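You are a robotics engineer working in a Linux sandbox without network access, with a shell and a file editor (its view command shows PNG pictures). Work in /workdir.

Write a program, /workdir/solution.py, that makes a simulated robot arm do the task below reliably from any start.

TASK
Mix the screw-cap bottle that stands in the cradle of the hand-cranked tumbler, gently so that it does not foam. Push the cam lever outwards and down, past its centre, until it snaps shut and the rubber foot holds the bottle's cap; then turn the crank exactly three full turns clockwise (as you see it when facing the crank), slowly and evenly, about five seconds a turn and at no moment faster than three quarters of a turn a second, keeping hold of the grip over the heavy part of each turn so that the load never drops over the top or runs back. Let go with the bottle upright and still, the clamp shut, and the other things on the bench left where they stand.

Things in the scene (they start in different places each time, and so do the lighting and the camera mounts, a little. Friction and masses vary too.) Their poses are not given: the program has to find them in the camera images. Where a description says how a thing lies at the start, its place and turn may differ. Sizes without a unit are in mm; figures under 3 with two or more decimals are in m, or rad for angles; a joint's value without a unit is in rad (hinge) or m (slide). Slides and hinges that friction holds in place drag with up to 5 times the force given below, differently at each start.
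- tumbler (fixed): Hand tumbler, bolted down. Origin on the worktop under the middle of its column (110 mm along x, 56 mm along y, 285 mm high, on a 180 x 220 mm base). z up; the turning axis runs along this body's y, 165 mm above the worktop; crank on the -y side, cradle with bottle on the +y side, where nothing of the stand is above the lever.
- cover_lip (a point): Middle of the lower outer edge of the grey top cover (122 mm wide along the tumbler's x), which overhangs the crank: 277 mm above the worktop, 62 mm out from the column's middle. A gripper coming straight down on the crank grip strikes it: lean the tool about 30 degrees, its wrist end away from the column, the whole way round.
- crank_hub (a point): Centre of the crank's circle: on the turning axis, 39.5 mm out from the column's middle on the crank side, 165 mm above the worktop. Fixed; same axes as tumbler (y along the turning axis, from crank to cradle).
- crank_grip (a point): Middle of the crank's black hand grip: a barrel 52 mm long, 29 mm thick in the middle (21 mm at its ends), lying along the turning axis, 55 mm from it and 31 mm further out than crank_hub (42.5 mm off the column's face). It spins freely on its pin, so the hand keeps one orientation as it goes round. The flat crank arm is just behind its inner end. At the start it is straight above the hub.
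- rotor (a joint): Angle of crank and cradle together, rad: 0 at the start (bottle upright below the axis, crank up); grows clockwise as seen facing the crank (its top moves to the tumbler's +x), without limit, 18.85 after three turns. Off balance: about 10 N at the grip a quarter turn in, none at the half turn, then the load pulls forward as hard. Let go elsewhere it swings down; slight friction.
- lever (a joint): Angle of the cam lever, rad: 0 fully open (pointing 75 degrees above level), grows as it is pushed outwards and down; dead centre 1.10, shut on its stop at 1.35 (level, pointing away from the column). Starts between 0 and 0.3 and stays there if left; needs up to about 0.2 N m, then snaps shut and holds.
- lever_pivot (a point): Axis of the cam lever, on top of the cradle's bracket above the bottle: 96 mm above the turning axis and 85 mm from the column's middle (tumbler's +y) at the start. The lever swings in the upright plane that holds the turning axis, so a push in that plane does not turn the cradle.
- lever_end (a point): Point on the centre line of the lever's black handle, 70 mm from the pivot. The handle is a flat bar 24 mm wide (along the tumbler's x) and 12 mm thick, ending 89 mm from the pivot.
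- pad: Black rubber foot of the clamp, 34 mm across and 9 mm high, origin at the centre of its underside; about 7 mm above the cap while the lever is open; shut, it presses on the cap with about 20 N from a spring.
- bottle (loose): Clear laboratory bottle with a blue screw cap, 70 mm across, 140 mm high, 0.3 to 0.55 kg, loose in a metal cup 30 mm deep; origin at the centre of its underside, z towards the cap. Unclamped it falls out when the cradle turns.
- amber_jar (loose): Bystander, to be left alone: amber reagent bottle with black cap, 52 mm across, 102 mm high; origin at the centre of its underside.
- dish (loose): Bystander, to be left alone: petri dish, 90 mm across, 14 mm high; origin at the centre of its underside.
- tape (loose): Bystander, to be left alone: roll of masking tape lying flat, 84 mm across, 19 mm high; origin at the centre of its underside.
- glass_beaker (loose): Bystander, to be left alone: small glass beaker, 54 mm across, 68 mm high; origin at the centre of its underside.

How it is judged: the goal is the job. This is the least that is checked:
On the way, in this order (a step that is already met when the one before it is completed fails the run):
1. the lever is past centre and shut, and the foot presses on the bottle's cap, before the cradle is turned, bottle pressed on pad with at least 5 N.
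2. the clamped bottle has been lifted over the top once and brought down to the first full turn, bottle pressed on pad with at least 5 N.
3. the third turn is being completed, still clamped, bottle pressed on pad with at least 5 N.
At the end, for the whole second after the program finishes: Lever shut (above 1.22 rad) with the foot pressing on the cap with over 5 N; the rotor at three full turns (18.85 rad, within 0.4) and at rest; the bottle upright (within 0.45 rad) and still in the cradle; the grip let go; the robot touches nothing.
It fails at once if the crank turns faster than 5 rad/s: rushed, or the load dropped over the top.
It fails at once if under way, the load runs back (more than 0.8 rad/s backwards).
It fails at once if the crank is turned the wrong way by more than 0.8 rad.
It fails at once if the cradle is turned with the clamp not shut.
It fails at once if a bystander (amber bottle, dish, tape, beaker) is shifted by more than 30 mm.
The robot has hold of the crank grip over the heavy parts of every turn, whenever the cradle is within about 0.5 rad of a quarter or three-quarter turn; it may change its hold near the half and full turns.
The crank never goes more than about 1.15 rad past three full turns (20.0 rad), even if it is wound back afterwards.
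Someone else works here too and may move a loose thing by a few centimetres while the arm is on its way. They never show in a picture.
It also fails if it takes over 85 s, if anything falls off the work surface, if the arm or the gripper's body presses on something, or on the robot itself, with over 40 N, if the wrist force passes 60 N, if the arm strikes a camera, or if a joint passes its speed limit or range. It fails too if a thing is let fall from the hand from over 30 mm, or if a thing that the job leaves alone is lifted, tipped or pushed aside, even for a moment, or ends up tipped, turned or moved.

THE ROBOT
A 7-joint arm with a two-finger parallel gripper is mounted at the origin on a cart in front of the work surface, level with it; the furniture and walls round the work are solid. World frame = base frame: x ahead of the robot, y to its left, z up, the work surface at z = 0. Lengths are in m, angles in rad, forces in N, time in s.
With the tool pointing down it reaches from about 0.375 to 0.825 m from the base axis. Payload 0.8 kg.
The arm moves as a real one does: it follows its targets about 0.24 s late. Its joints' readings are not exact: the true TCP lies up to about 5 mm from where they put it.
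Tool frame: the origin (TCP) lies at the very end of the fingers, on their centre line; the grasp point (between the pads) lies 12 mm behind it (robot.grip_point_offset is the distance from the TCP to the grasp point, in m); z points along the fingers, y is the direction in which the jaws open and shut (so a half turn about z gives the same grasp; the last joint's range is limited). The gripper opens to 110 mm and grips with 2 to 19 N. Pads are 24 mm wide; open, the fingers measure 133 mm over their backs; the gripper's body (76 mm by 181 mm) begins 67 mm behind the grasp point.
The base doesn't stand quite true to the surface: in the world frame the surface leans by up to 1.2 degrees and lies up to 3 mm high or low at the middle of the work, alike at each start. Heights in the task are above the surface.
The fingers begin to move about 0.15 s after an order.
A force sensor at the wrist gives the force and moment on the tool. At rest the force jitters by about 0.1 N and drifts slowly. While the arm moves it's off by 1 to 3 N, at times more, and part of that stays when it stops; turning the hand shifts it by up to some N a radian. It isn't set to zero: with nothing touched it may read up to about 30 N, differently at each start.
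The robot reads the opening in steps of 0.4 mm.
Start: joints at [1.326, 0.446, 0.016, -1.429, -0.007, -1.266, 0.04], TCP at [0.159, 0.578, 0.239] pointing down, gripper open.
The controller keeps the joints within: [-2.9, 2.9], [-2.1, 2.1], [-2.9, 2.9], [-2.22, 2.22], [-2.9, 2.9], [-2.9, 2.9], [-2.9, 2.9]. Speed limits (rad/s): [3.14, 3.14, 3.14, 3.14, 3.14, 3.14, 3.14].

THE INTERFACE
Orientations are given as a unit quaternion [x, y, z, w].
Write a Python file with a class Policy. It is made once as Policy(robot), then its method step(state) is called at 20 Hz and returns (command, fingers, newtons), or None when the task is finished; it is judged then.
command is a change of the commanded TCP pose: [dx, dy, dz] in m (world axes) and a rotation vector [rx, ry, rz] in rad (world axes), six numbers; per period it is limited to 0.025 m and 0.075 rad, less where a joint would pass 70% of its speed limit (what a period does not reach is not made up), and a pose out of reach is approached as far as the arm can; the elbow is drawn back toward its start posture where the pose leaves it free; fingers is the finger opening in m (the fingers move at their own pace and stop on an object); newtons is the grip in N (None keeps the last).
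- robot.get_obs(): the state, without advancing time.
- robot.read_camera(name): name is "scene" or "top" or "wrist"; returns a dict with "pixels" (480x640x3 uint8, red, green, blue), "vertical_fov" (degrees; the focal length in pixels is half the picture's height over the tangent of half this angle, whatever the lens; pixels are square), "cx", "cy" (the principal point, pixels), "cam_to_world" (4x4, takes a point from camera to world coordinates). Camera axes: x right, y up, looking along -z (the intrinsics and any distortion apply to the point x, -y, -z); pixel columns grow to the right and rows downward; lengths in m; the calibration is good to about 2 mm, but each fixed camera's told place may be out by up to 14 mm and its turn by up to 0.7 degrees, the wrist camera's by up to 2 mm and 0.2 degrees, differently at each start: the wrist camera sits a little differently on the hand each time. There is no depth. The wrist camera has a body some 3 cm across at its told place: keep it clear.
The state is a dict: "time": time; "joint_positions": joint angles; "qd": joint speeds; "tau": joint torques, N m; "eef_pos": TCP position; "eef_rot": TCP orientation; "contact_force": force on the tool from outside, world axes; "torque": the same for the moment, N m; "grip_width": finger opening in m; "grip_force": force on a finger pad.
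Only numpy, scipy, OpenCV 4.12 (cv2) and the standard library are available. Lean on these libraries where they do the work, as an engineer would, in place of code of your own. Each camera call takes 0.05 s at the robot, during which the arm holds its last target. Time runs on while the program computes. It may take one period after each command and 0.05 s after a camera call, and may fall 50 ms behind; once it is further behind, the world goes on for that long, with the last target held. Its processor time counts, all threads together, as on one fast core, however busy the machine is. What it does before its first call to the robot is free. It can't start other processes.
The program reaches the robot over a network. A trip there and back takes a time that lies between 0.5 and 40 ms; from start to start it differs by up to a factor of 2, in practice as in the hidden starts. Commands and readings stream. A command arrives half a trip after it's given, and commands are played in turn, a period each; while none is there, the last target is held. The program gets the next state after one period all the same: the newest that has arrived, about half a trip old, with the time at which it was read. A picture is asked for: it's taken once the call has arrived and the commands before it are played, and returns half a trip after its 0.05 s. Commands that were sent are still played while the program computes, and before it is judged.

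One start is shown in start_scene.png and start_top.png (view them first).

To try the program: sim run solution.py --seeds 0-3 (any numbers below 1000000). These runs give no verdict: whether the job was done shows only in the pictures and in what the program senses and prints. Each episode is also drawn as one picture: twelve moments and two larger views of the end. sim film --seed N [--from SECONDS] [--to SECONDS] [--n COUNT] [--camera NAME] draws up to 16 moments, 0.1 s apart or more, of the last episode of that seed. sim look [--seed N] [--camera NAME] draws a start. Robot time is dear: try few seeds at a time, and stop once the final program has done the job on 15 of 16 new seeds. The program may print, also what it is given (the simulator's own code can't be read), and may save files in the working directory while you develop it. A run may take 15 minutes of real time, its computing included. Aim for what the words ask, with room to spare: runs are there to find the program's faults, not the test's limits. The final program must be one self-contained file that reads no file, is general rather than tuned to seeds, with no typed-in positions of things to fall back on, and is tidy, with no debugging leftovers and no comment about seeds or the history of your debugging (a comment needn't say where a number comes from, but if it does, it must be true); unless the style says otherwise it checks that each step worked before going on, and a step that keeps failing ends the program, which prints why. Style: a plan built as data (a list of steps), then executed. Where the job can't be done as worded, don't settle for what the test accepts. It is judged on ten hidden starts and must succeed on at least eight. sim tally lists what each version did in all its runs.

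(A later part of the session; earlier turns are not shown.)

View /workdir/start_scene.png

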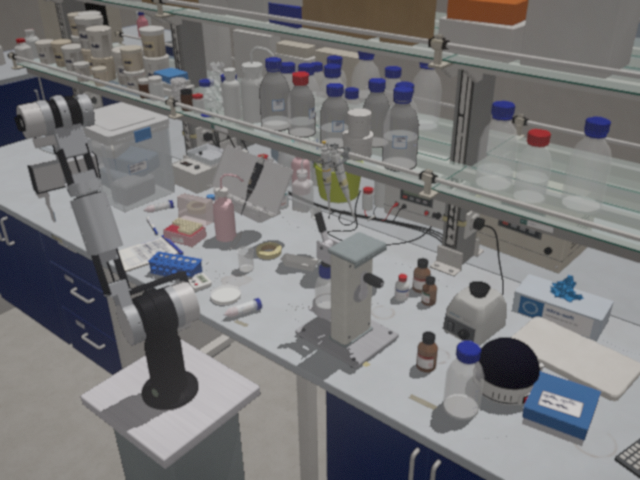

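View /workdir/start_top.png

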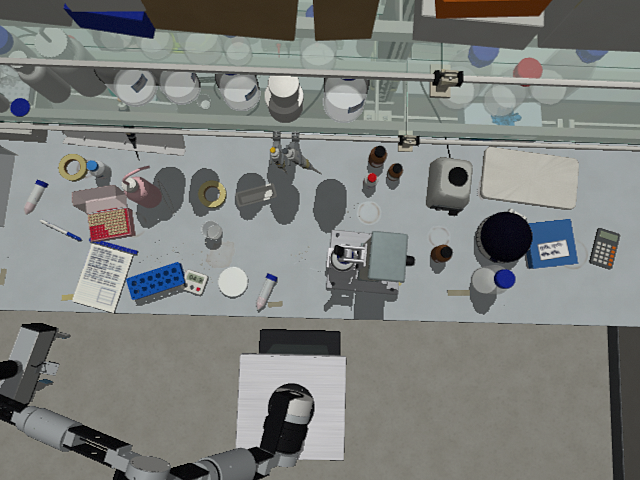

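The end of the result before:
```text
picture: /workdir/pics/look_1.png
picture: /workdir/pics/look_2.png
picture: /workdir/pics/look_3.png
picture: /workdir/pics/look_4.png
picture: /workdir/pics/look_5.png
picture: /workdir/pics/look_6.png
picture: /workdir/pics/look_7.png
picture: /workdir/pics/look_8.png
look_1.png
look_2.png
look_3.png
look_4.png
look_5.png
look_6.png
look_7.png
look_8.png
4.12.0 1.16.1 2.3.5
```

```bash
cd /workdir; python3 -c "
import cv2,numpy as np
I=[cv2.imread(f'pics/look_{i}.png') for i in range(1,9)]
print([i.shape for i in I])
I=[cv2.resize(i,(640,480)) for i in I]
cv2.imwrite('m.png',np.vstack([np.hstack(I[0:2]),np.hstack(I[2:4]),np.hstack(I[4:6]),np.hstack(I[6:8])]))"
```

View /workdir/m.png

```text
[(480, 640, 3), (480, 640, 3), (480, 640, 3), (480, 640, 3), (480, 640, 3), (480, 640, 3), (480, 640, 3), (480, 640, 3)]
```

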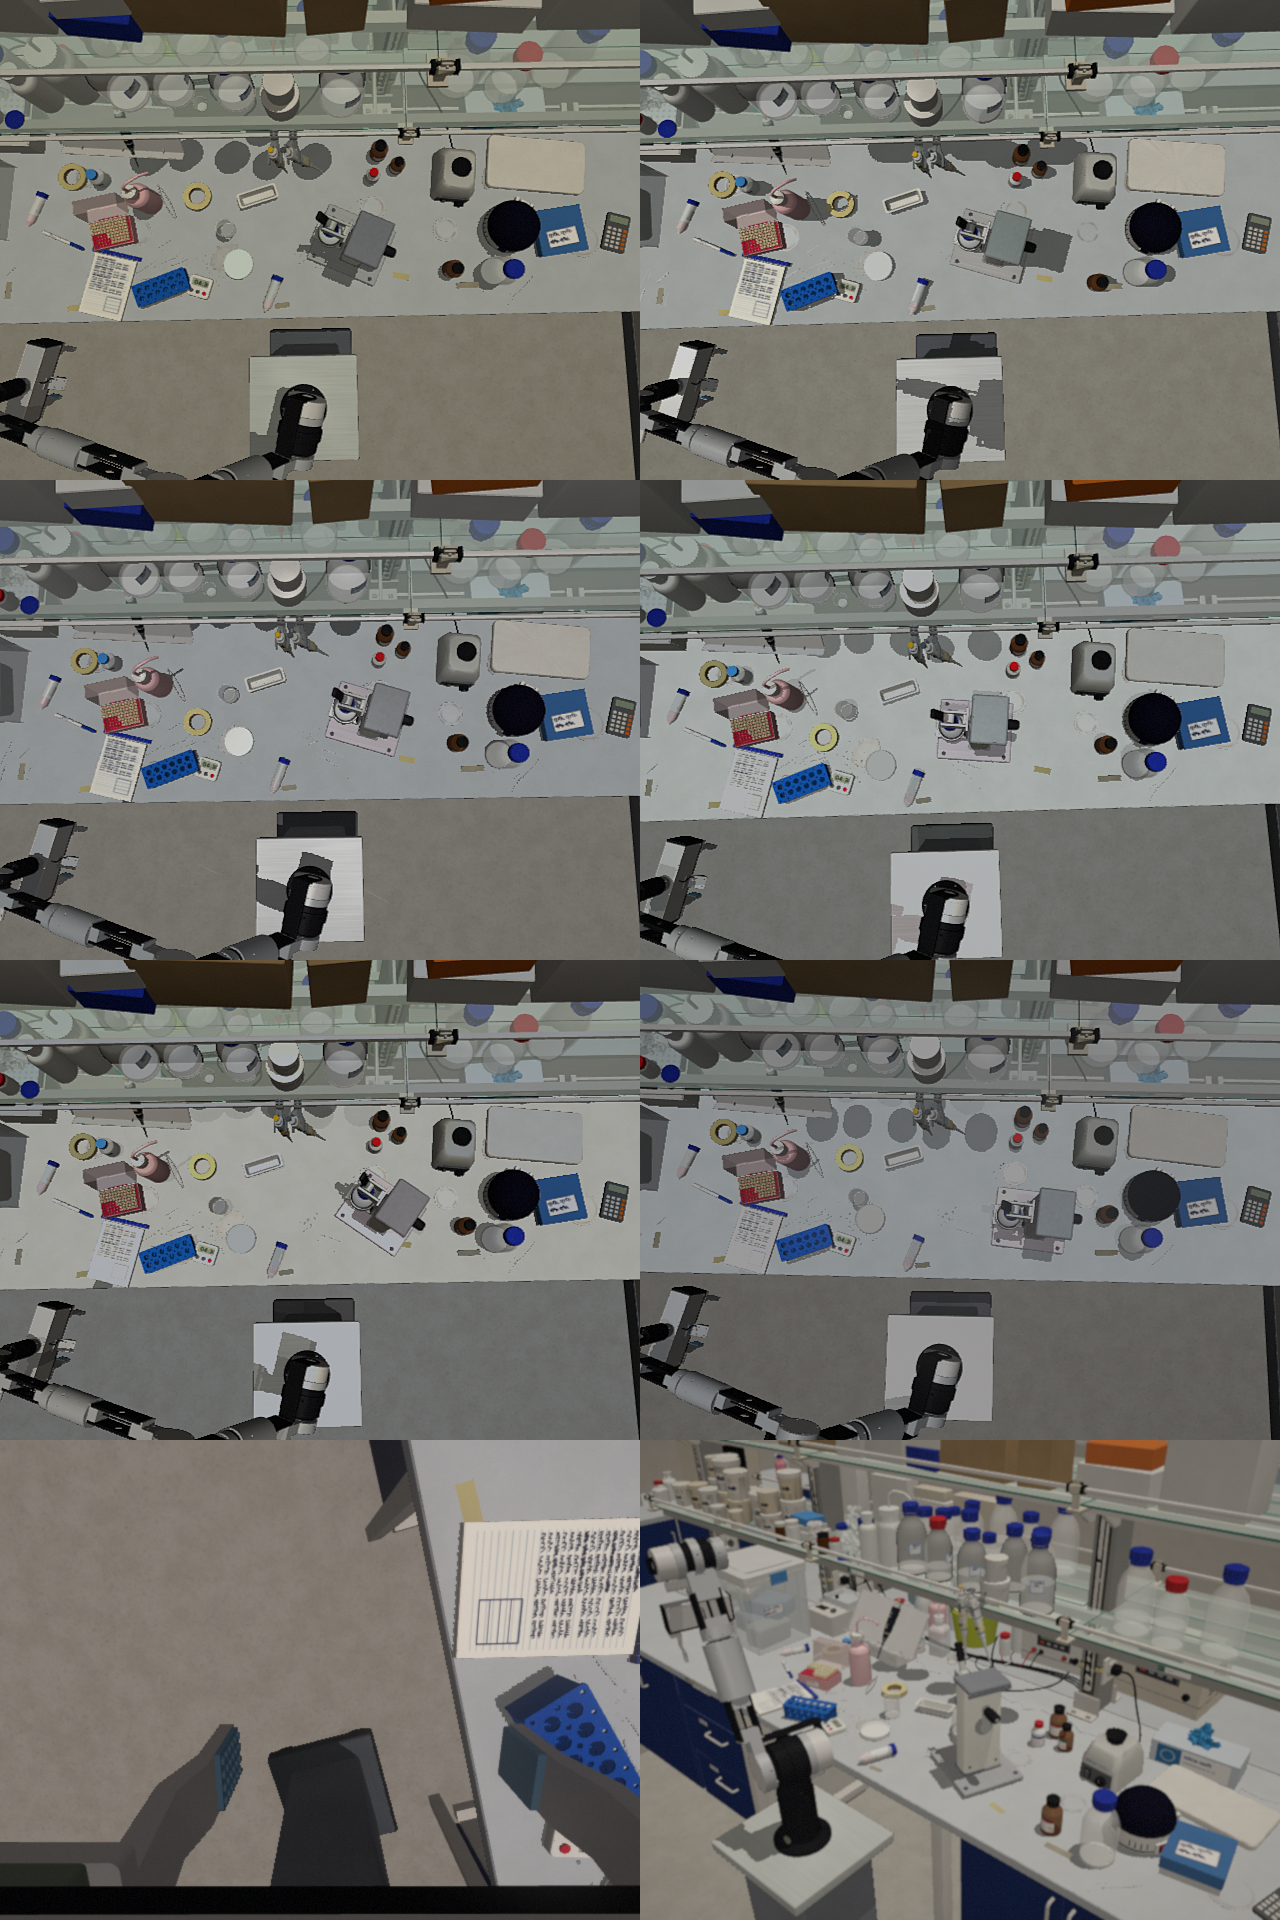

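```bash
cd /workdir; mkdir -p d; cat > probe.py <<'E'
import numpy as np, pickle, time
from scipy.spatial.transform import Rotation as R
np.set_printoptions(precision=4,suppress=True,linewidth=160)
class Policy:
    def __init__(s,robot):
        s.r=robot; s.log=[]; s.g=s.run(); s.im=[]
        print(robot.grip_point_offset,[a for a in dir(robot) if a[0]!='_'])
    def step(s,st):
        s.st=st; s.log.append(st)
        return next(s.g,None)
    def run(s):
        print(s.st)
        for n in('top','scene','wrist'):
            c=s.r.read_camera(n); s.im.append((n,c,s.st)); print(n,{k:v for k,v in c.items() if k!='pixels'})
        for ax,a in [(2,.006),(3,.03),(4,.03),(5,.04),(0,.004),(1,-.004)]:
            for sg,n in((1,15),(0,6),(-1,15),(0,6)) if ax!=2 else ((1,25),(0,10)):
                for i in range(n):
                    c=np.zeros(6); c[ax]=a*sg
                    s.log[-1]=dict(s.log[-1],cmd=c)
                    yield c,.11,None
        pickle.dump((s.log,s.im),open('d/probe.pkl','wb'))
E
sim run probe.py --seeds 1
```

```text
seed 1: ran (13.72 s)
  peaks (forces smoothed over 0.04 s; joint_speed as a share of its limit): {'wrist_N': 0.8, 'joint_speed': 0.25}
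  printed:
    0.0115 ['PlanningError', 'get_obs', 'grip_point_offset', 'read_camera']
    {'time': 0.0, 'joint_positions': array([ 1.3262,  0.4468,  0.0157, -1.4301, -0.0068, -1.2662,  0.0404]), 'qd': array([-0.0012,  0.0001,  0.0014,  0.0015,  0.0007,  0.0002,  0.0006]), 'tau': array([ -0.085 , -16.7257,  -0.5408,   6.971 ,  -0.3224,   0.0055,   0.0109]), 'eef_pos': array([0.1592, 0.5781, 0.2378]), 'eef_rot': array([ 0.7955,  0.606 , -0.0007,  0.0004]), 'contact_force': array([ 0.9073, -5.8246, -2.6368]), 'torque': array([-0.0647,  0.013 , -0.0626]), 'grip_force': 0.0, 'grip_width': 0.110016}
    top {'vertical_fov': 51.743859192478396, 'cx': 329.20054966014516, 'cy': 232.33591710766302, 'cam_to_world': array([[-0.0189,  0.9945, -0.1034,  0.3496],
           [-0.9998, -0.0184,  0.0062, -0.0581],
           [ 0.0043,  0.1035,  0.9946,  1.4951],
           [ 0.    ,  0.    ,  0.    ,  1.    ]])}
    scene {'vertical_fov': 40.5366647777622, 'cx': 322.4685075696758, 'cy': 249.3813218332973, 'cam_to_world': array([[ 0.6356,  0.3879, -0.6675, -0.6577],
           [-0.772 ,  0.3142, -0.5525, -1.0477],
           [-0.0046,  0.8665,  0.4992,  1.0893],
           [ 0.    ,  0.    ,  0.    ,  1.    ]])}
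    wrist {'vertical_fov': 63.70180470412551, 'cx': 327.33180492071375, 'cy': 240.6108930609794, 'cam_to_world': array([[ 0.9638,  0.2573,  0.0695,  0.1588],
           [-0.2665,  0.9305,  0.2514,  0.6506],
           [ 0.    , -0.2608,  0.9654,  0.3885],
           [ 0.    ,  0.    ,  0.    ,  1.    ]])}
seed 1 drawn, picture: /workdir/pics/film_1_1.png
1 run
```

View /workdir/pics/film_1_1.png

```bash
cd /workdir; cat > a.py <<'E'
import numpy as np,pickle,cv2
from scipy.spatial.transform import Rotation as R
from scipy.optimize import least_squares
np.set_printoptions(precision=4,suppress=True,linewidth=160)
log,im=pickle.load(open('d/probe.pkl','rb'))
st=log[0];T=np.eye(4);T[:3,:3]=R.from_quat(st['eef_rot']).as_matrix();T[:3,3]=st['eef_pos']
print(T);print(np.linalg.inv(T)@im[2][1]['cam_to_world'])
for s in log[:40:2]:print(round(s['time'],3),s['eef_pos'],s['joint_positions'],s['contact_force'])
def fk(q,p):
    T=np.eye(4)
    ax='zyzyzyz'
    for i in range(7):
        A=np.eye(4);A[:3,3]=p[3*i:3*i+3];A[:3,:3]=R.from_euler(ax[i],q[i]*sg[i]).as_matrix();T=T@A
    A=np.eye(4);A[:3,3]=p[21:24];A[:3,:3]=R.from_rotvec(p[24:27]).as_matrix();return T@A
import itertools
Q=np.array([s['joint_positions'] for s in log[::6]]);P=np.array([s['eef_pos'] for s in log[::6]]);RR=R.from_quat([s['eef_rot'] for s in log[::6]])
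best=[]
for sg in itertools.product([1,-1],repeat=7):
    Rs=R.from_matrix([fk(q,np.zeros(27))[:3,:3] for q in Q]); d=Rs.inv()*RR; best.append(((d*d.mean().inv()).magnitude().mean(),sg,d.mean().as_rotvec()))
best.sort(key=lambda b:b[0]);print(best[:4])
sg=best[0][1]
def res(p):
    p=np.r_[p,best[0][2]]
    return np.r_[(np.array([fk(q,p)[:3,3] for q in Q])-P).ravel(),1e-4*p]
r=least_squares(res,np.zeros(24));print(r.x.reshape(-1,3),np.abs(r.fun).max())
E
python3 a.py
```

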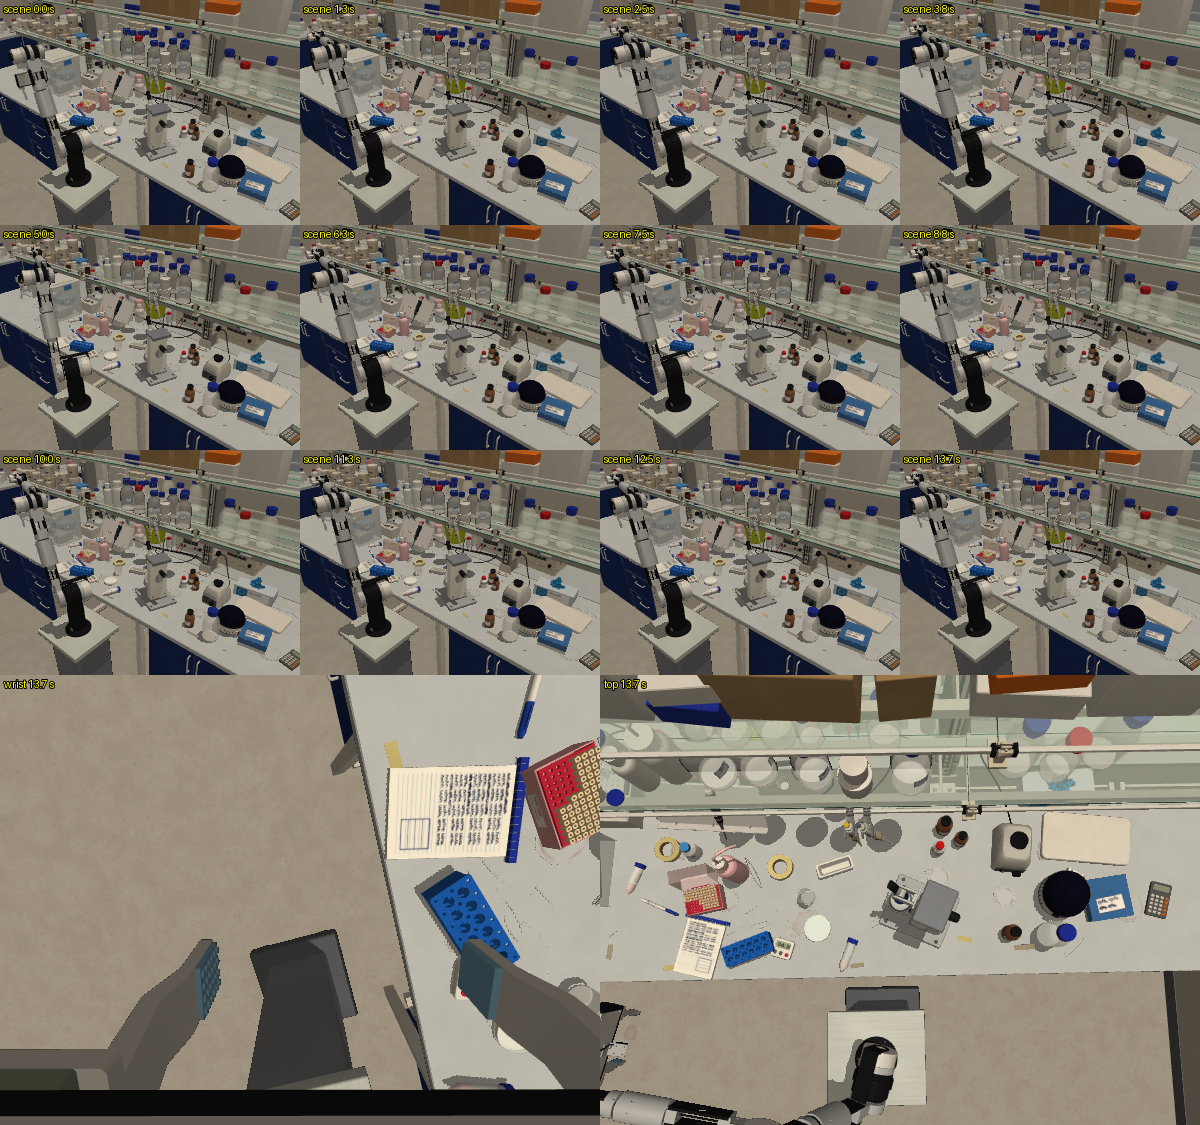

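```text
[[ 0.2656  0.9641 -0.0006  0.1592]
 [ 0.9641 -0.2656 -0.0014  0.5781]
 [-0.0015 -0.0002 -1.      0.2378]
 [ 0.      0.      0.      1.    ]]
[[-0.001   0.9658  0.2594  0.0696]
 [ 1.      0.001   0.     -0.0197]
 [-0.0003  0.2594 -0.9658 -0.1509]
 [ 0.      0.      0.      1.    ]]
0.0 [0.1592 0.5781 0.2378] [ 1.3262  0.4468  0.0157 -1.4301 -0.0068 -1.2662  0.0404] [ 0.9073 -5.8246 -2.6368]
0.267 [0.1592 0.5781 0.2378] [ 1.3262  0.4468  0.0157 -1.4301 -0.0068 -1.2662  0.0404] [ 0.8875 -5.7896 -2.6356]
0.367 [0.1588 0.5766 0.2383] [ 1.3262  0.4467  0.0157 -1.4288 -0.0068 -1.2736  0.0404] [ 0.6762 -6.0605 -3.3837]
0.467 [0.1589 0.5767 0.2455] [ 1.3262  0.4428  0.0157 -1.4168 -0.0068 -1.2901  0.0404] [ 0.9137 -5.3439 -2.7179]
0.567 [0.1592 0.5776 0.2572] [ 1.326   0.4356  0.016  -1.3982 -0.0069 -1.312   0.0404] [ 1.6623 -4.8332 -1.6891]
0.667 [0.1591 0.5783 0.2696] [ 1.3247  0.4283  0.0184 -1.3782 -0.0079 -1.3367  0.0409] [ 0.3958 -5.6121 -3.6269]
0.767 [0.1591 0.5786 0.2817] [ 1.323   0.422   0.0212 -1.3575 -0.0088 -1.3627  0.0416] [ 1.0806 -5.1297 -3.2756]
0.867 [0.1592 0.5787 0.2938] [ 1.3211  0.4165  0.0238 -1.3359 -0.0097 -1.3893  0.0423] [ 0.6645 -5.566  -3.374 ]
0.967 [0.1593 0.5787 0.3058] [ 1.3193  0.4118  0.0265 -1.3135 -0.0106 -1.4164  0.043 ] [ 1.5841 -5.5161 -3.0228]
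1.067 [0.1594 0.5787 0.3178] [ 1.3175  0.4077  0.0292 -1.2902 -0.0116 -1.4438  0.0436] [-0.0364 -5.9353 -2.5833]
1.167 [0.1594 0.5787 0.3297] [ 1.3157  0.4044  0.032  -1.2659 -0.0125 -1.4715  0.0443] [-0.0959 -6.2897 -3.865 ]
1.267 [0.1594 0.5787 0.3417] [ 1.3138  0.4017  0.035  -1.2407 -0.0136 -1.4994  0.0451] [ 1.2736 -5.195  -2.4729]
1.367 [0.1594 0.5787 0.3537] [ 1.312   0.3997  0.0382 -1.2145 -0.0148 -1.5276  0.0458] [ 1.6199 -5.2539 -1.8835]
1.467 [0.1594 0.5787 0.3658] [ 1.3101  0.3985  0.0416 -1.1873 -0.0161 -1.5561  0.0467] [ 1.2905 -4.9619 -3.5693]
1.567 [0.1595 0.579  0.377 ] [ 1.3082  0.3978  0.045  -1.1612 -0.0174 -1.5817  0.0475] [ 0.7949 -5.2171 -2.6478]
1.667 [0.1595 0.579  0.3836] [ 1.307   0.3974  0.0471 -1.1457 -0.0182 -1.5971  0.048 ] [ 0.2591 -5.1271 -2.4786]
1.767 [0.1594 0.5787 0.3863] [ 1.3064  0.3974  0.0483 -1.1391 -0.0186 -1.6047  0.0483] [ 0.6245 -5.607  -2.5311]
1.867 [0.1593 0.5785 0.3874] [ 1.306   0.3974  0.049  -1.1364 -0.0189 -1.6082  0.0485] [ 0.677  -5.6258 -2.1577]
1.967 [0.1593 0.5784 0.3879] [ 1.3057  0.3974  0.0495 -1.1352 -0.0191 -1.6097  0.0486] [ 0.863  -5.5738 -2.5951]
2.067 [0.1598 0.5797 0.3893] [ 1.3051  0.395   0.0497 -1.1354 -0.0191 -1.6036  0.0486] [ 0.8269 -5.1802 -2.8088]
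[(np.float64(1.9792485501228753e-16), (1, 1, 1, -1, 1, -1, 1), array([-0.    , -0.    ,  3.1416])), (np.float64(0.07465175995726558), (1, 1, -1, -1, 1, -1, 1), array([0.0011, 0.0692, 3.0256])), (np.float64(0.10179544604467718), (-1, -1, -1, 1, 1, 1, 1), array([0.0348, 0.0215, 0.4888])), (np.float64(0.11561219789190788), (-1, -1, 1, 1, 1, 1, 1), array([-0.012 ,  0.0378,  0.602 ]))]
[[ 0.     -0.      0.1151]
 [ 0.      0.0322  0.1151]
 [ 0.      0.0322  0.2341]
 [ 0.     -0.0252  0.2341]
 [-0.     -0.0252  0.2078]
 [ 0.     -0.0175  0.2078]
 [-0.     -0.0175  0.1445]
 [-0.     -0.      0.1445]] 0.0003141592653589793
```

```bash
cd /workdir; cat > u.py <<'E'
import numpy as np,pickle,cv2
from scipy.spatial.transform import Rotation as R
np.set_printoptions(precision=4,suppress=True,linewidth=170)
def foc(c): return 240/np.tan(np.radians(c['vertical_fov'])/2)
def ray(c,u,v):
    f=foc(c);return c['cam_to_world'][:3,:3]@np.array([(u-c['cx'])/f,-(v-c['cy'])/f,-1])
def hit(c,u,v,z):
    d=ray(c,u,v);o=c['cam_to_world'][:3,3];return o+d*(z-o[2])/d[2]
def proj(c,P):
    T=c['cam_to_world'];p=(np.asarray(P)-T[:3,3])@T[:3,:3];f=foc(c)
    return np.stack([c['cx']+f*p[...,0]/-p[...,2],c['cy']-f*p[...,1]/-p[...,2]],-1)
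E
python3 -c "
from u import *
log,im=pickle.load(open('d/probe.pkl','rb'))
c=im[0][1]
for p in [(366,237),(361,211),(392,223),(373,262),(342,249)]:print(hit(c,*p,.285))
for p in [(452,268),(514,268),(514,225),(455,165)]:print(hit(c,*p,.12))
print(hit(c,330,138,.45))
a=cv2.resize(c['pixels'][170:310,280:440,::-1],None,fx=5,fy=5,interpolation=cv2.INTER_CUBIC)
b=cv2.resize(im[1][1]['pixels'][230:405,270:430,::-1],None,fx=4,fy=4,interpolation=cv2.INTER_CUBIC)
cv2.imwrite('m.png',np.hstack([a,b]))
"
```

View /workdir/m.png

```text
[ 0.4622 -0.1559  0.285 ]
[ 0.5269 -0.1452  0.285 ]
[ 0.4957 -0.2209  0.285 ]
[ 0.4005 -0.1713  0.285 ]
[ 0.4338 -0.0963  0.285 ]
[ 0.3868 -0.4056  0.12  ]
[ 0.3835 -0.578   0.12  ]
[ 0.5037 -0.5849  0.12  ]
[ 0.678  -0.4272  0.12  ]
[ 0.6636 -0.0703  0.45  ]
```

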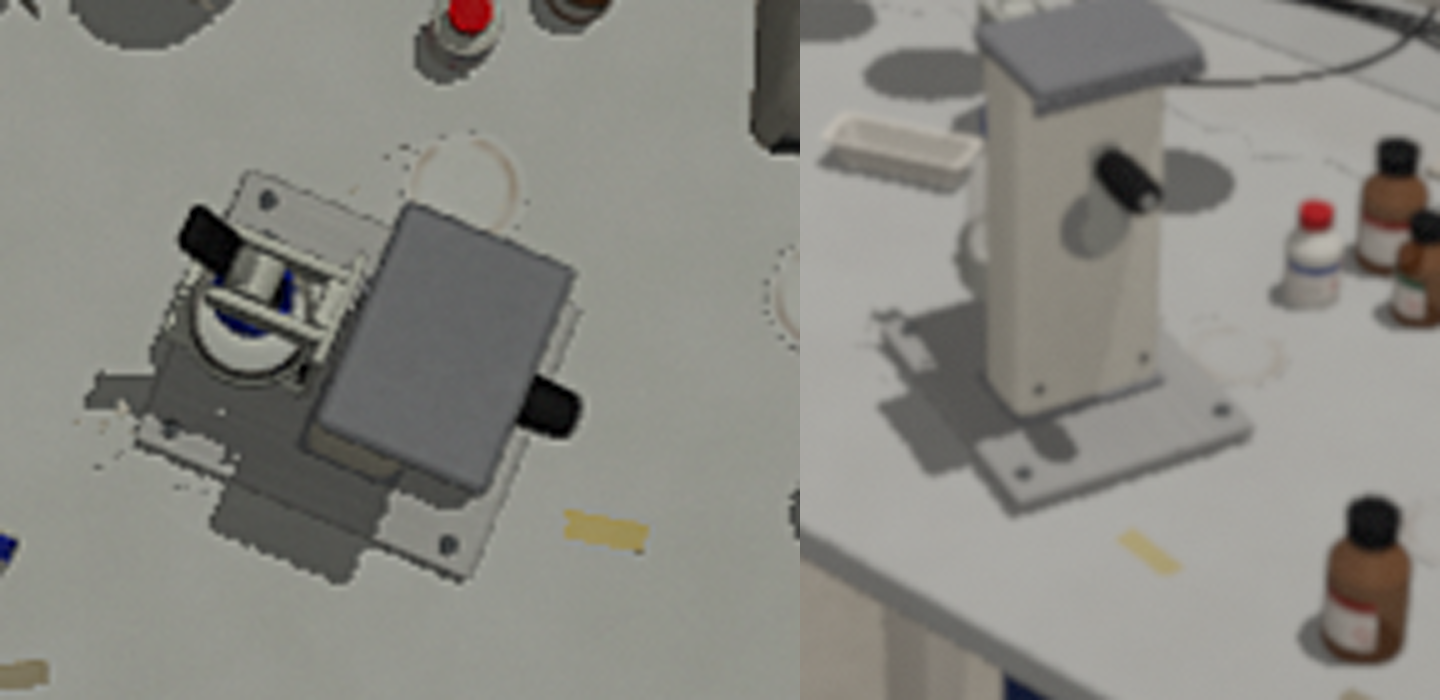

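```bash
cd /workdir; cat > probe.py <<'E'
import numpy as np, pickle, time
from scipy.spatial.transform import Rotation as R
np.set_printoptions(precision=4,suppress=True,linewidth=160)
O=np.array([.468,-.142,0]);RT=R.from_euler('z',-25,degrees=True)
def ori(lean,yaw=0):
    return RT*R.from_euler('z',yaw,degrees=True)*R.from_euler('x',lean,degrees=True)*R.from_matrix([[0,-1,0],[-1,0,0],[0,0,-1]])
class Policy:
    def __init__(s,robot):
        s.r=robot; s.log=[]; s.g=s.run(); s.im=[]; s.w=.11
    def step(s,st):
        s.st=st; s.log.append(st)
        return next(s.g,None)
    def move(s,p,r,T):
        p0,r0=s.p,s.R; rv=(r*r0.inv()).as_rotvec(); n=int(T*20)
        for i in range(1,n+1):
            a=.5-.5*np.cos(np.pi*i/n)
            pp=p0+a*(p-p0); rr=R.from_rotvec(a*rv)*r0
            c=np.r_[pp-s.p,(rr*s.R.inv()).as_rotvec()]; s.p,s.R=pp,rr
            s.log[-1]=dict(s.log[-1],tgt=pp)
            yield c,s.w,None
    def run(s):
        s.p=s.st['eef_pos'];s.R=R.from_quat(s.st['eef_rot'])
        yield from s.move(np.array([.2,.52,.42]),s.R,1.2)
        yield from s.move(np.array([.45,.15,.43]),ori(0,90),2.5)
        for p,l,y,T,w in [((0,.03,.43),0,0,2.5,.11),((0,.07,.385),0,0,1,0),((-.06,.06,.39),0,40,1.5,.11),((.05,.06,.39),0,-30,1.5,.11),((0,-.03,.39),20,0,1.5,.11),((0,-.13,.33),30,0,1.5,.11),((0,-.12,.28),30,0,1,.11),((0,-.15,.24),30,0,1,0.03),((0,-.15,.39),0,0,2,.11)]:
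            s.w=w
            yield from s.move(O+RT.apply(p),ori(l,y),T)
            for i in range(14): yield np.zeros(6),s.w,None
            s.im.append(('wrist',s.r.read_camera('wrist'),s.st))
            print(s.st['eef_pos']-s.p,(R.from_quat(s.st['eef_rot'])*s.R.inv()).as_rotvec(),s.st['joint_positions'],s.st['contact_force'])
            if w==.03: s.im.append(('scene',s.r.read_camera('scene'),s.st))
        pickle.dump((s.log,s.im),open('d/probe2.pkl','wb'))
E
sim run probe.py --seeds 1; python3 -c "
from u import *
log,im=pickle.load(open('d/probe2.pkl','rb'))
I=[i[1]['pixels'][...,::-1] for i in im]
for k,i in enumerate(I):cv2.imwrite(f'd/v{k}.png',cv2.resize(i,None,fx=2,fy=2,interpolation=cv2.INTER_CUBIC))
cv2.imwrite('m.png',np.vstack([np.hstack(I[0:3]),np.hstack(I[3:6]),np.hstack([I[6],I[7],I[8]])]))"
```

View /workdir/m.png

```text
seed 1: ran (25.42 s)
  peaks (forces smoothed over 0.04 s; joint_speed as a share of its limit): {'wrist_N': 0.61, 'joint_speed': 0.36}
  printed:
    [0.0017 0.0003 0.0023] [-0.0024 -0.0024  0.0006] [ 0.0617  0.2269 -0.3235 -1.2797  0.07   -1.6433  1.7577] [-2.8722  0.4898 -2.6632]
    [ 0.0007  0.0006 -0.0006] [-0.0014  0.0036  0.0004] [ 0.0207  0.219  -0.1674 -1.3925  0.0343 -1.5364  1.8627] [-3.246   0.5742 -2.5898]
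    [0.0002 0.0003 0.0007] [-0.0015 -0.0002 -0.0002] [-0.0261  0.0691 -0.0704 -1.5447  0.0034 -1.5276  1.2127] [-4.4582 -1.4372 -2.5916]
    [0.0001 0.0003 0.0005] [-0.0002  0.0016 -0.0001] [-0.0856  0.3069 -0.1047 -1.2621  0.0311 -1.5758  2.3455] [-1.1933  0.8712 -2.5268]
    [0.0003 0.0005 0.0009] [-0.0009  0.0004  0.0001] [-0.4676  0.1649 -0.0607 -1.4499  0.3566 -1.561   1.4698] [-3.3508 -0.697  -2.0123]
    [ 0.0004  0.0005 -0.0001] [0.0009 0.0014 0.0015] [-0.7798  0.27   -0.0307 -1.5088  0.4917 -1.5732  1.144 ] [-3.4738 -0.7565 -2.0722]
    [0.0003 0.0003 0.0004] [-0.0009  0.0005  0.0013] [-0.8105  0.2841  0.0305 -1.6117  0.4839 -1.4532  1.1166] [-3.5557 -1.2362 -1.8645]
    [0.0002 0.0004 0.0006] [-0.0013  0.0004  0.0011] [-0.8806  0.3375  0.0541 -1.6417  0.4686 -1.3986  1.041 ] [-3.5288 -1.2378 -1.8141]
    [0.     0.0004 0.0014] [-0.0024  0.     -0.0005] [-0.6055  0.1514  0.057  -1.4492 -0.0107 -1.54    1.4588] [-2.9042  0.5455 -2.821 ]
seed 1 drawn, picture: /workdir/pics/film_2_1.png
1 run
```

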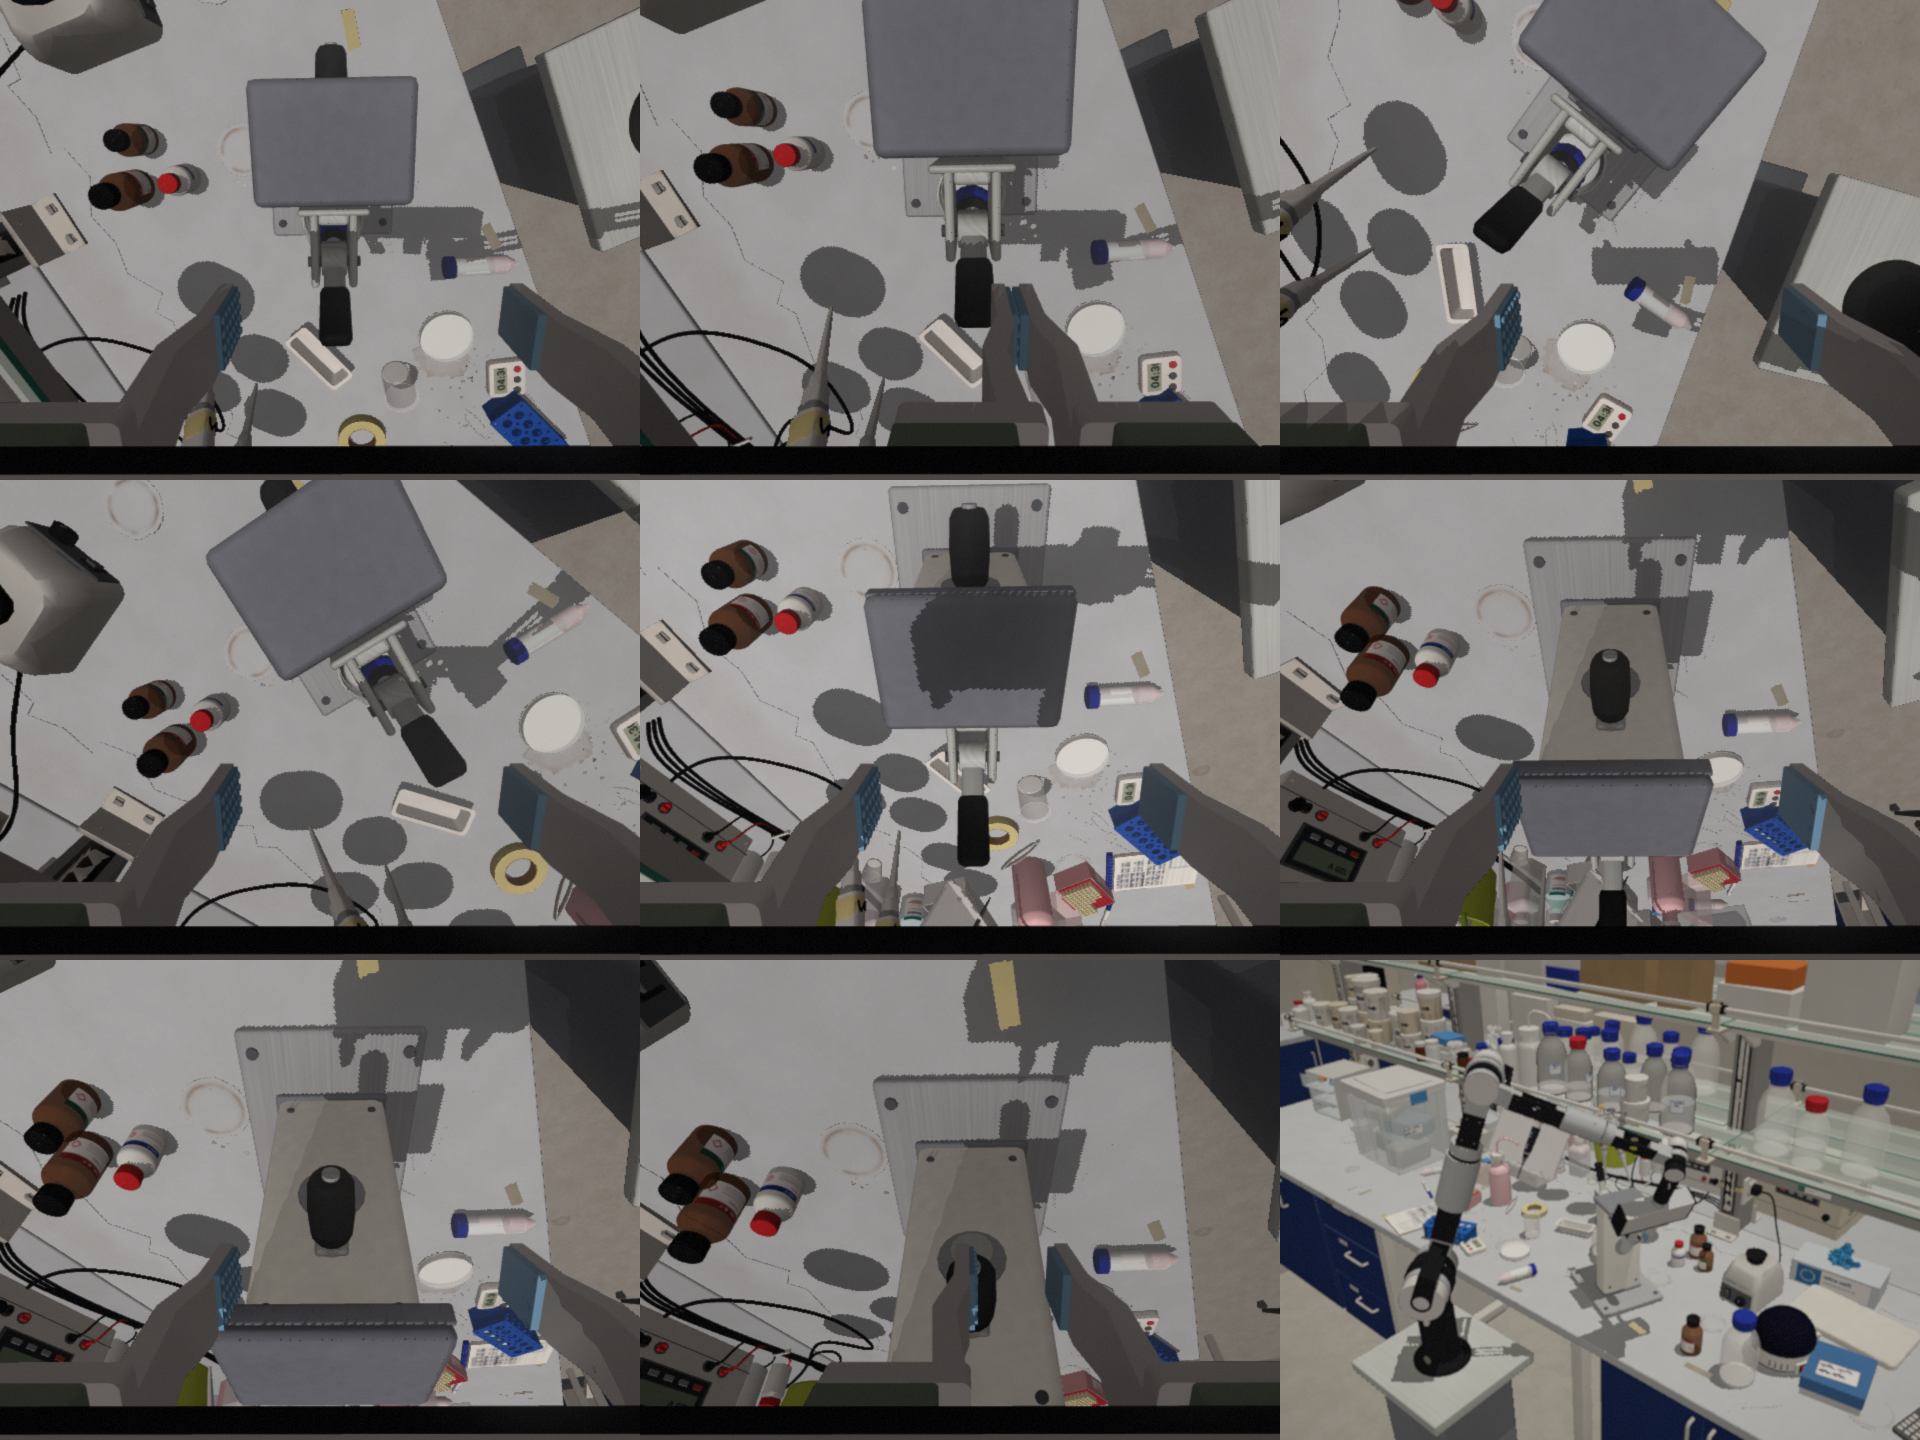

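View /workdir/d/v1.png

View /workdir/d/v6.png

View /workdir/d/v0.png

View /workdir/d/v5.png

```bash
cd /workdir; cat > a.py <<'E'
from u import *
from scipy.optimize import least_squares
log,im=pickle.load(open('d/probe2.pkl','rb'))
for n,c,st in im:
    if n!='wrist':continue
    T=np.eye(4);T[:3,:3]=R.from_quat(st['eef_rot']).as_matrix();T[:3,3]=st['eef_pos']
    A=np.linalg.inv(T)@c['cam_to_world'];print(A[:3,3],R.from_matrix(A[:3,:3]).as_rotvec(),st['grip_width'])
log+=pickle.load(open('d/probe.pkl','rb'))[0]
sg=(1,1,1,-1,1,-1,1)
def fk(q,p):
    T=np.eye(4)
    for i in range(7):
        A=np.eye(4);A[:3,3]=p[3*i:3*i+3];A[:3,:3]=R.from_euler('zyzyzyz'[i],q[i]*sg[i]).as_matrix();T=T@A
    A=np.eye(4);A[:3,3]=p[21:24];return T@A
Q=np.array([s['joint_positions'] for s in log[::12]]);P=np.array([s['eef_pos'] for s in log[::12]])
r=least_squares(lambda p:np.r_[(np.array([fk(q,p)[:3,3] for q in Q])-P).ravel(),1e-5*p],np.zeros(24));print(r.x.reshape(-1,3),np.abs(r.fun).max())
E
python3 a.py
```

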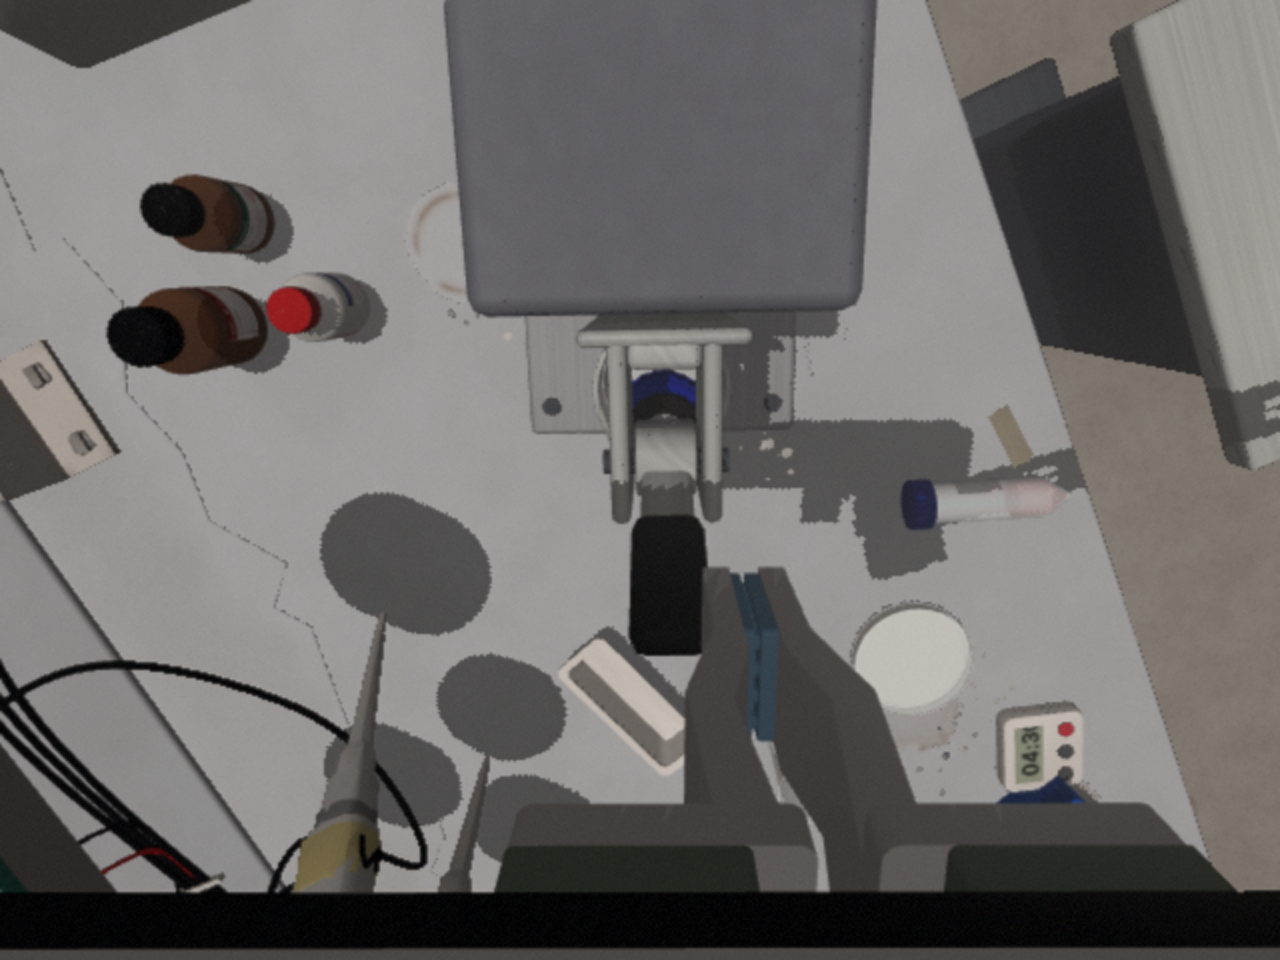

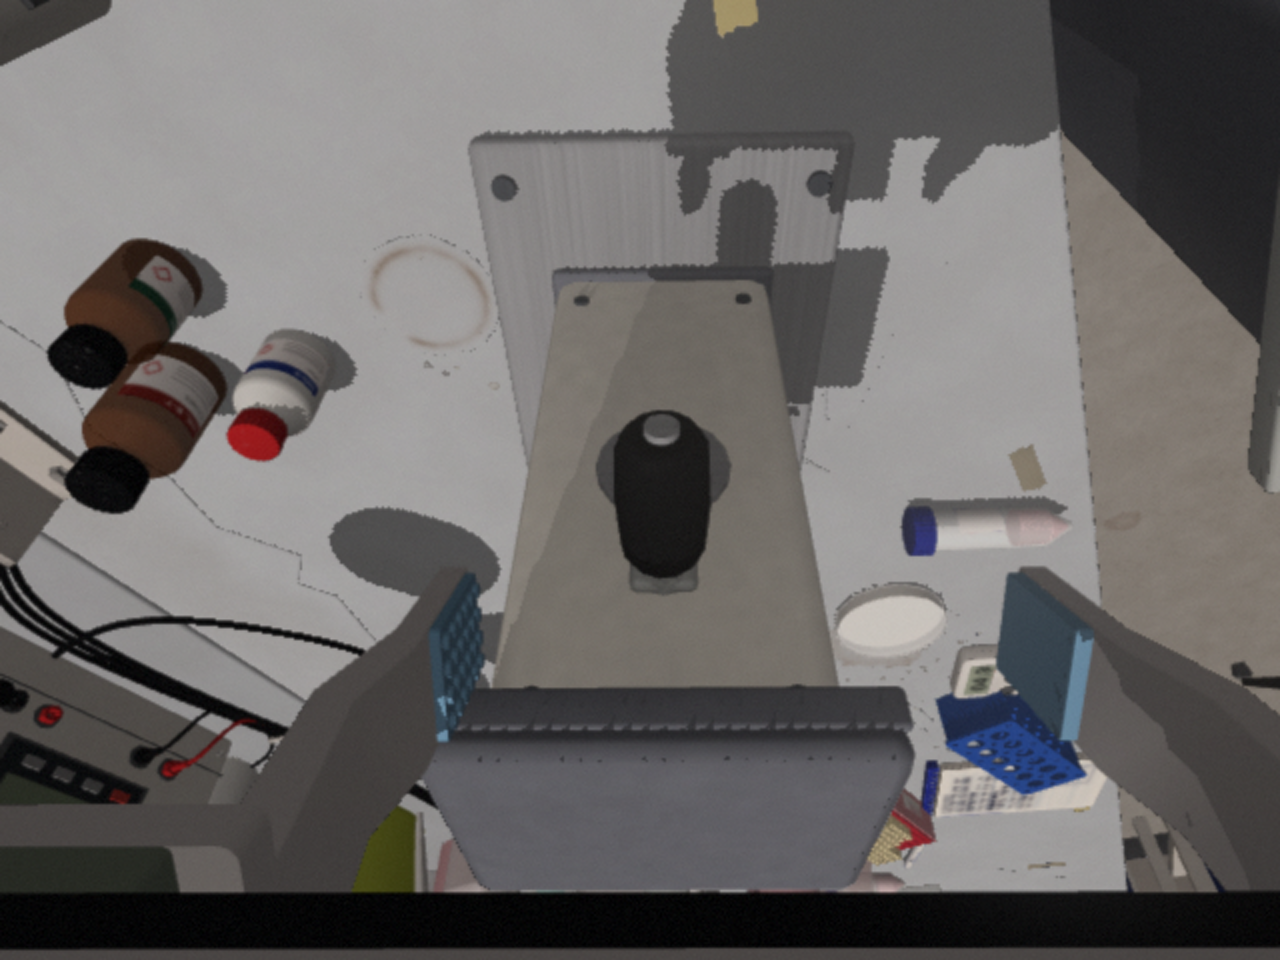

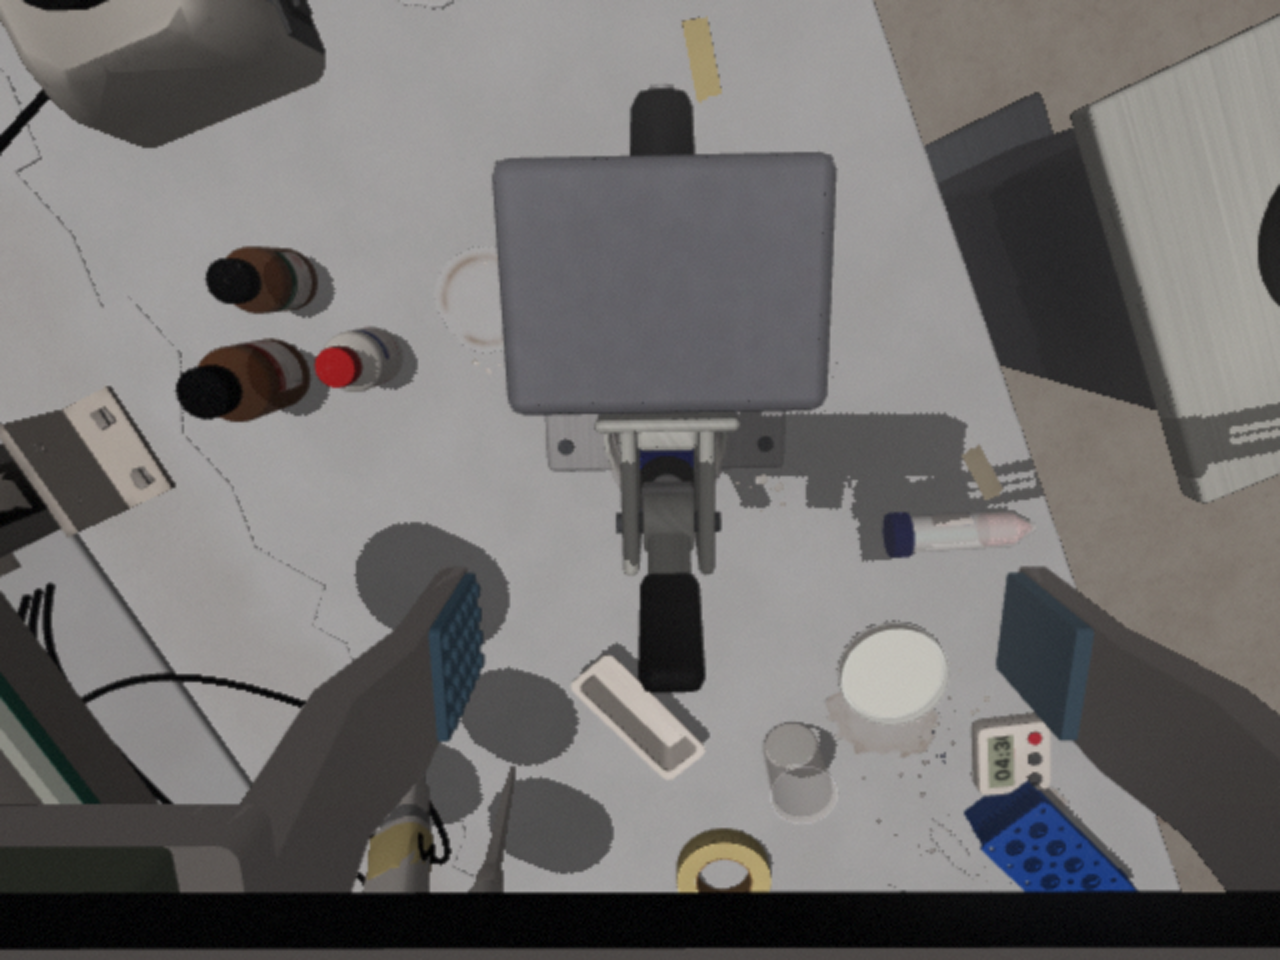

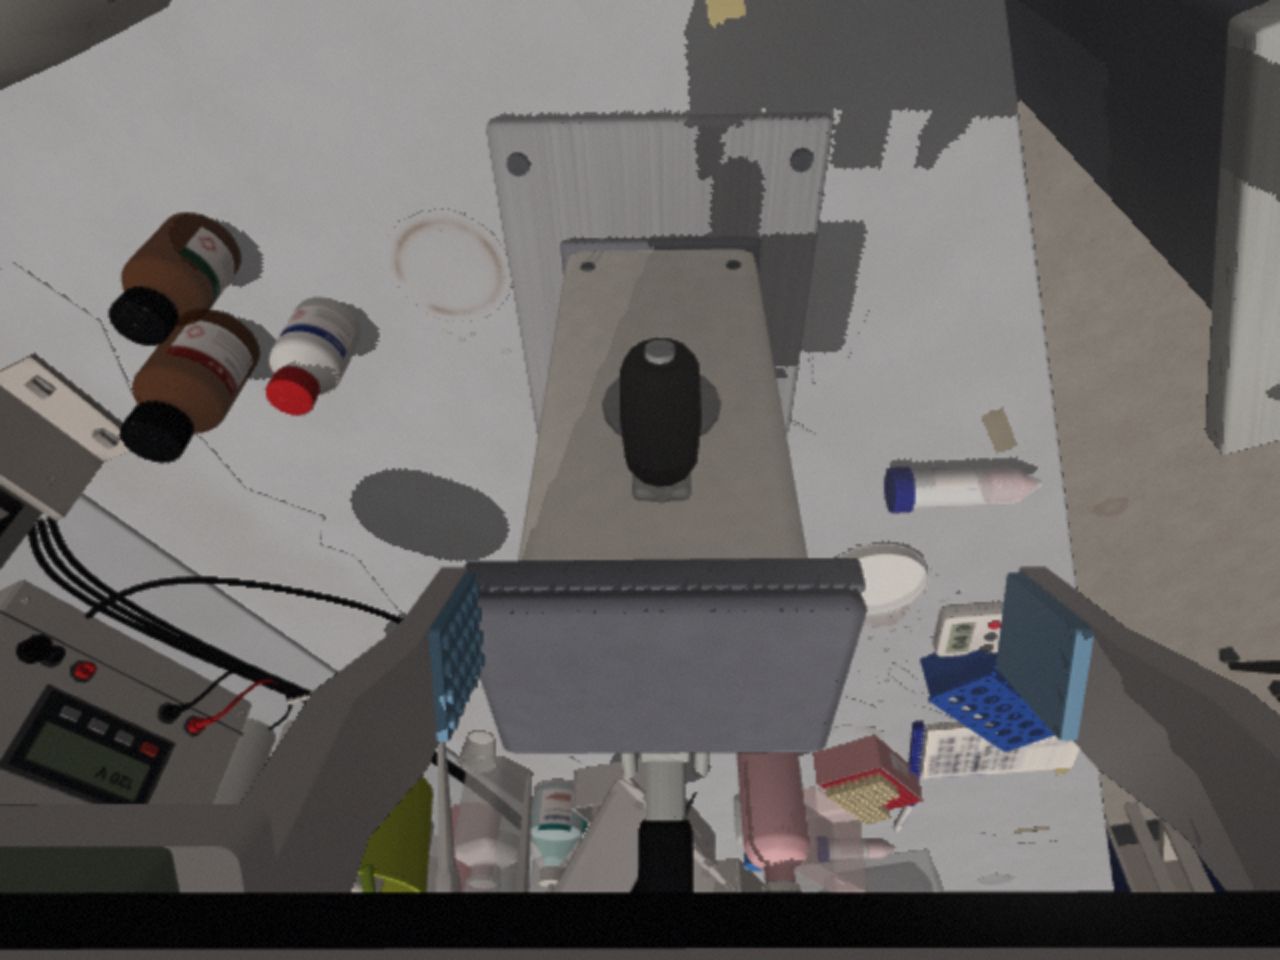

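```text
[ 0.0696 -0.0196 -0.1509] [2.0802 2.0824 0.2745] 0.110016
[ 0.0696 -0.0197 -0.1508] [2.0802 2.0825 0.2744] 0.000382
[ 0.0696 -0.0197 -0.1509] [2.0803 2.0824 0.2745] 0.110016
[ 0.0695 -0.0197 -0.1508] [2.0803 2.0824 0.2745] 0.110016
[ 0.0696 -0.0197 -0.1508] [2.0803 2.0823 0.2745] 0.110016
[ 0.0696 -0.0197 -0.1508] [2.0802 2.0825 0.2745] 0.110016
[ 0.0696 -0.0197 -0.1508] [2.0803 2.0824 0.2745] 0.110016
[ 0.0696 -0.0197 -0.1509] [2.0803 2.0824 0.2745] 0.030178
[ 0.0696 -0.0197 -0.1509] [2.0803 2.0825 0.2745] 0.110016
[[-0.      0.      0.1151]
 [ 0.      0.0322  0.1151]
 [-0.      0.0322  0.2341]
 [ 0.     -0.0252  0.2341]
 [-0.     -0.0252  0.2078]
 [ 0.     -0.0175  0.2078]
 [-0.     -0.0175  0.1445]
 [ 0.     -0.      0.1445]] 2.34120000220759e-06
```

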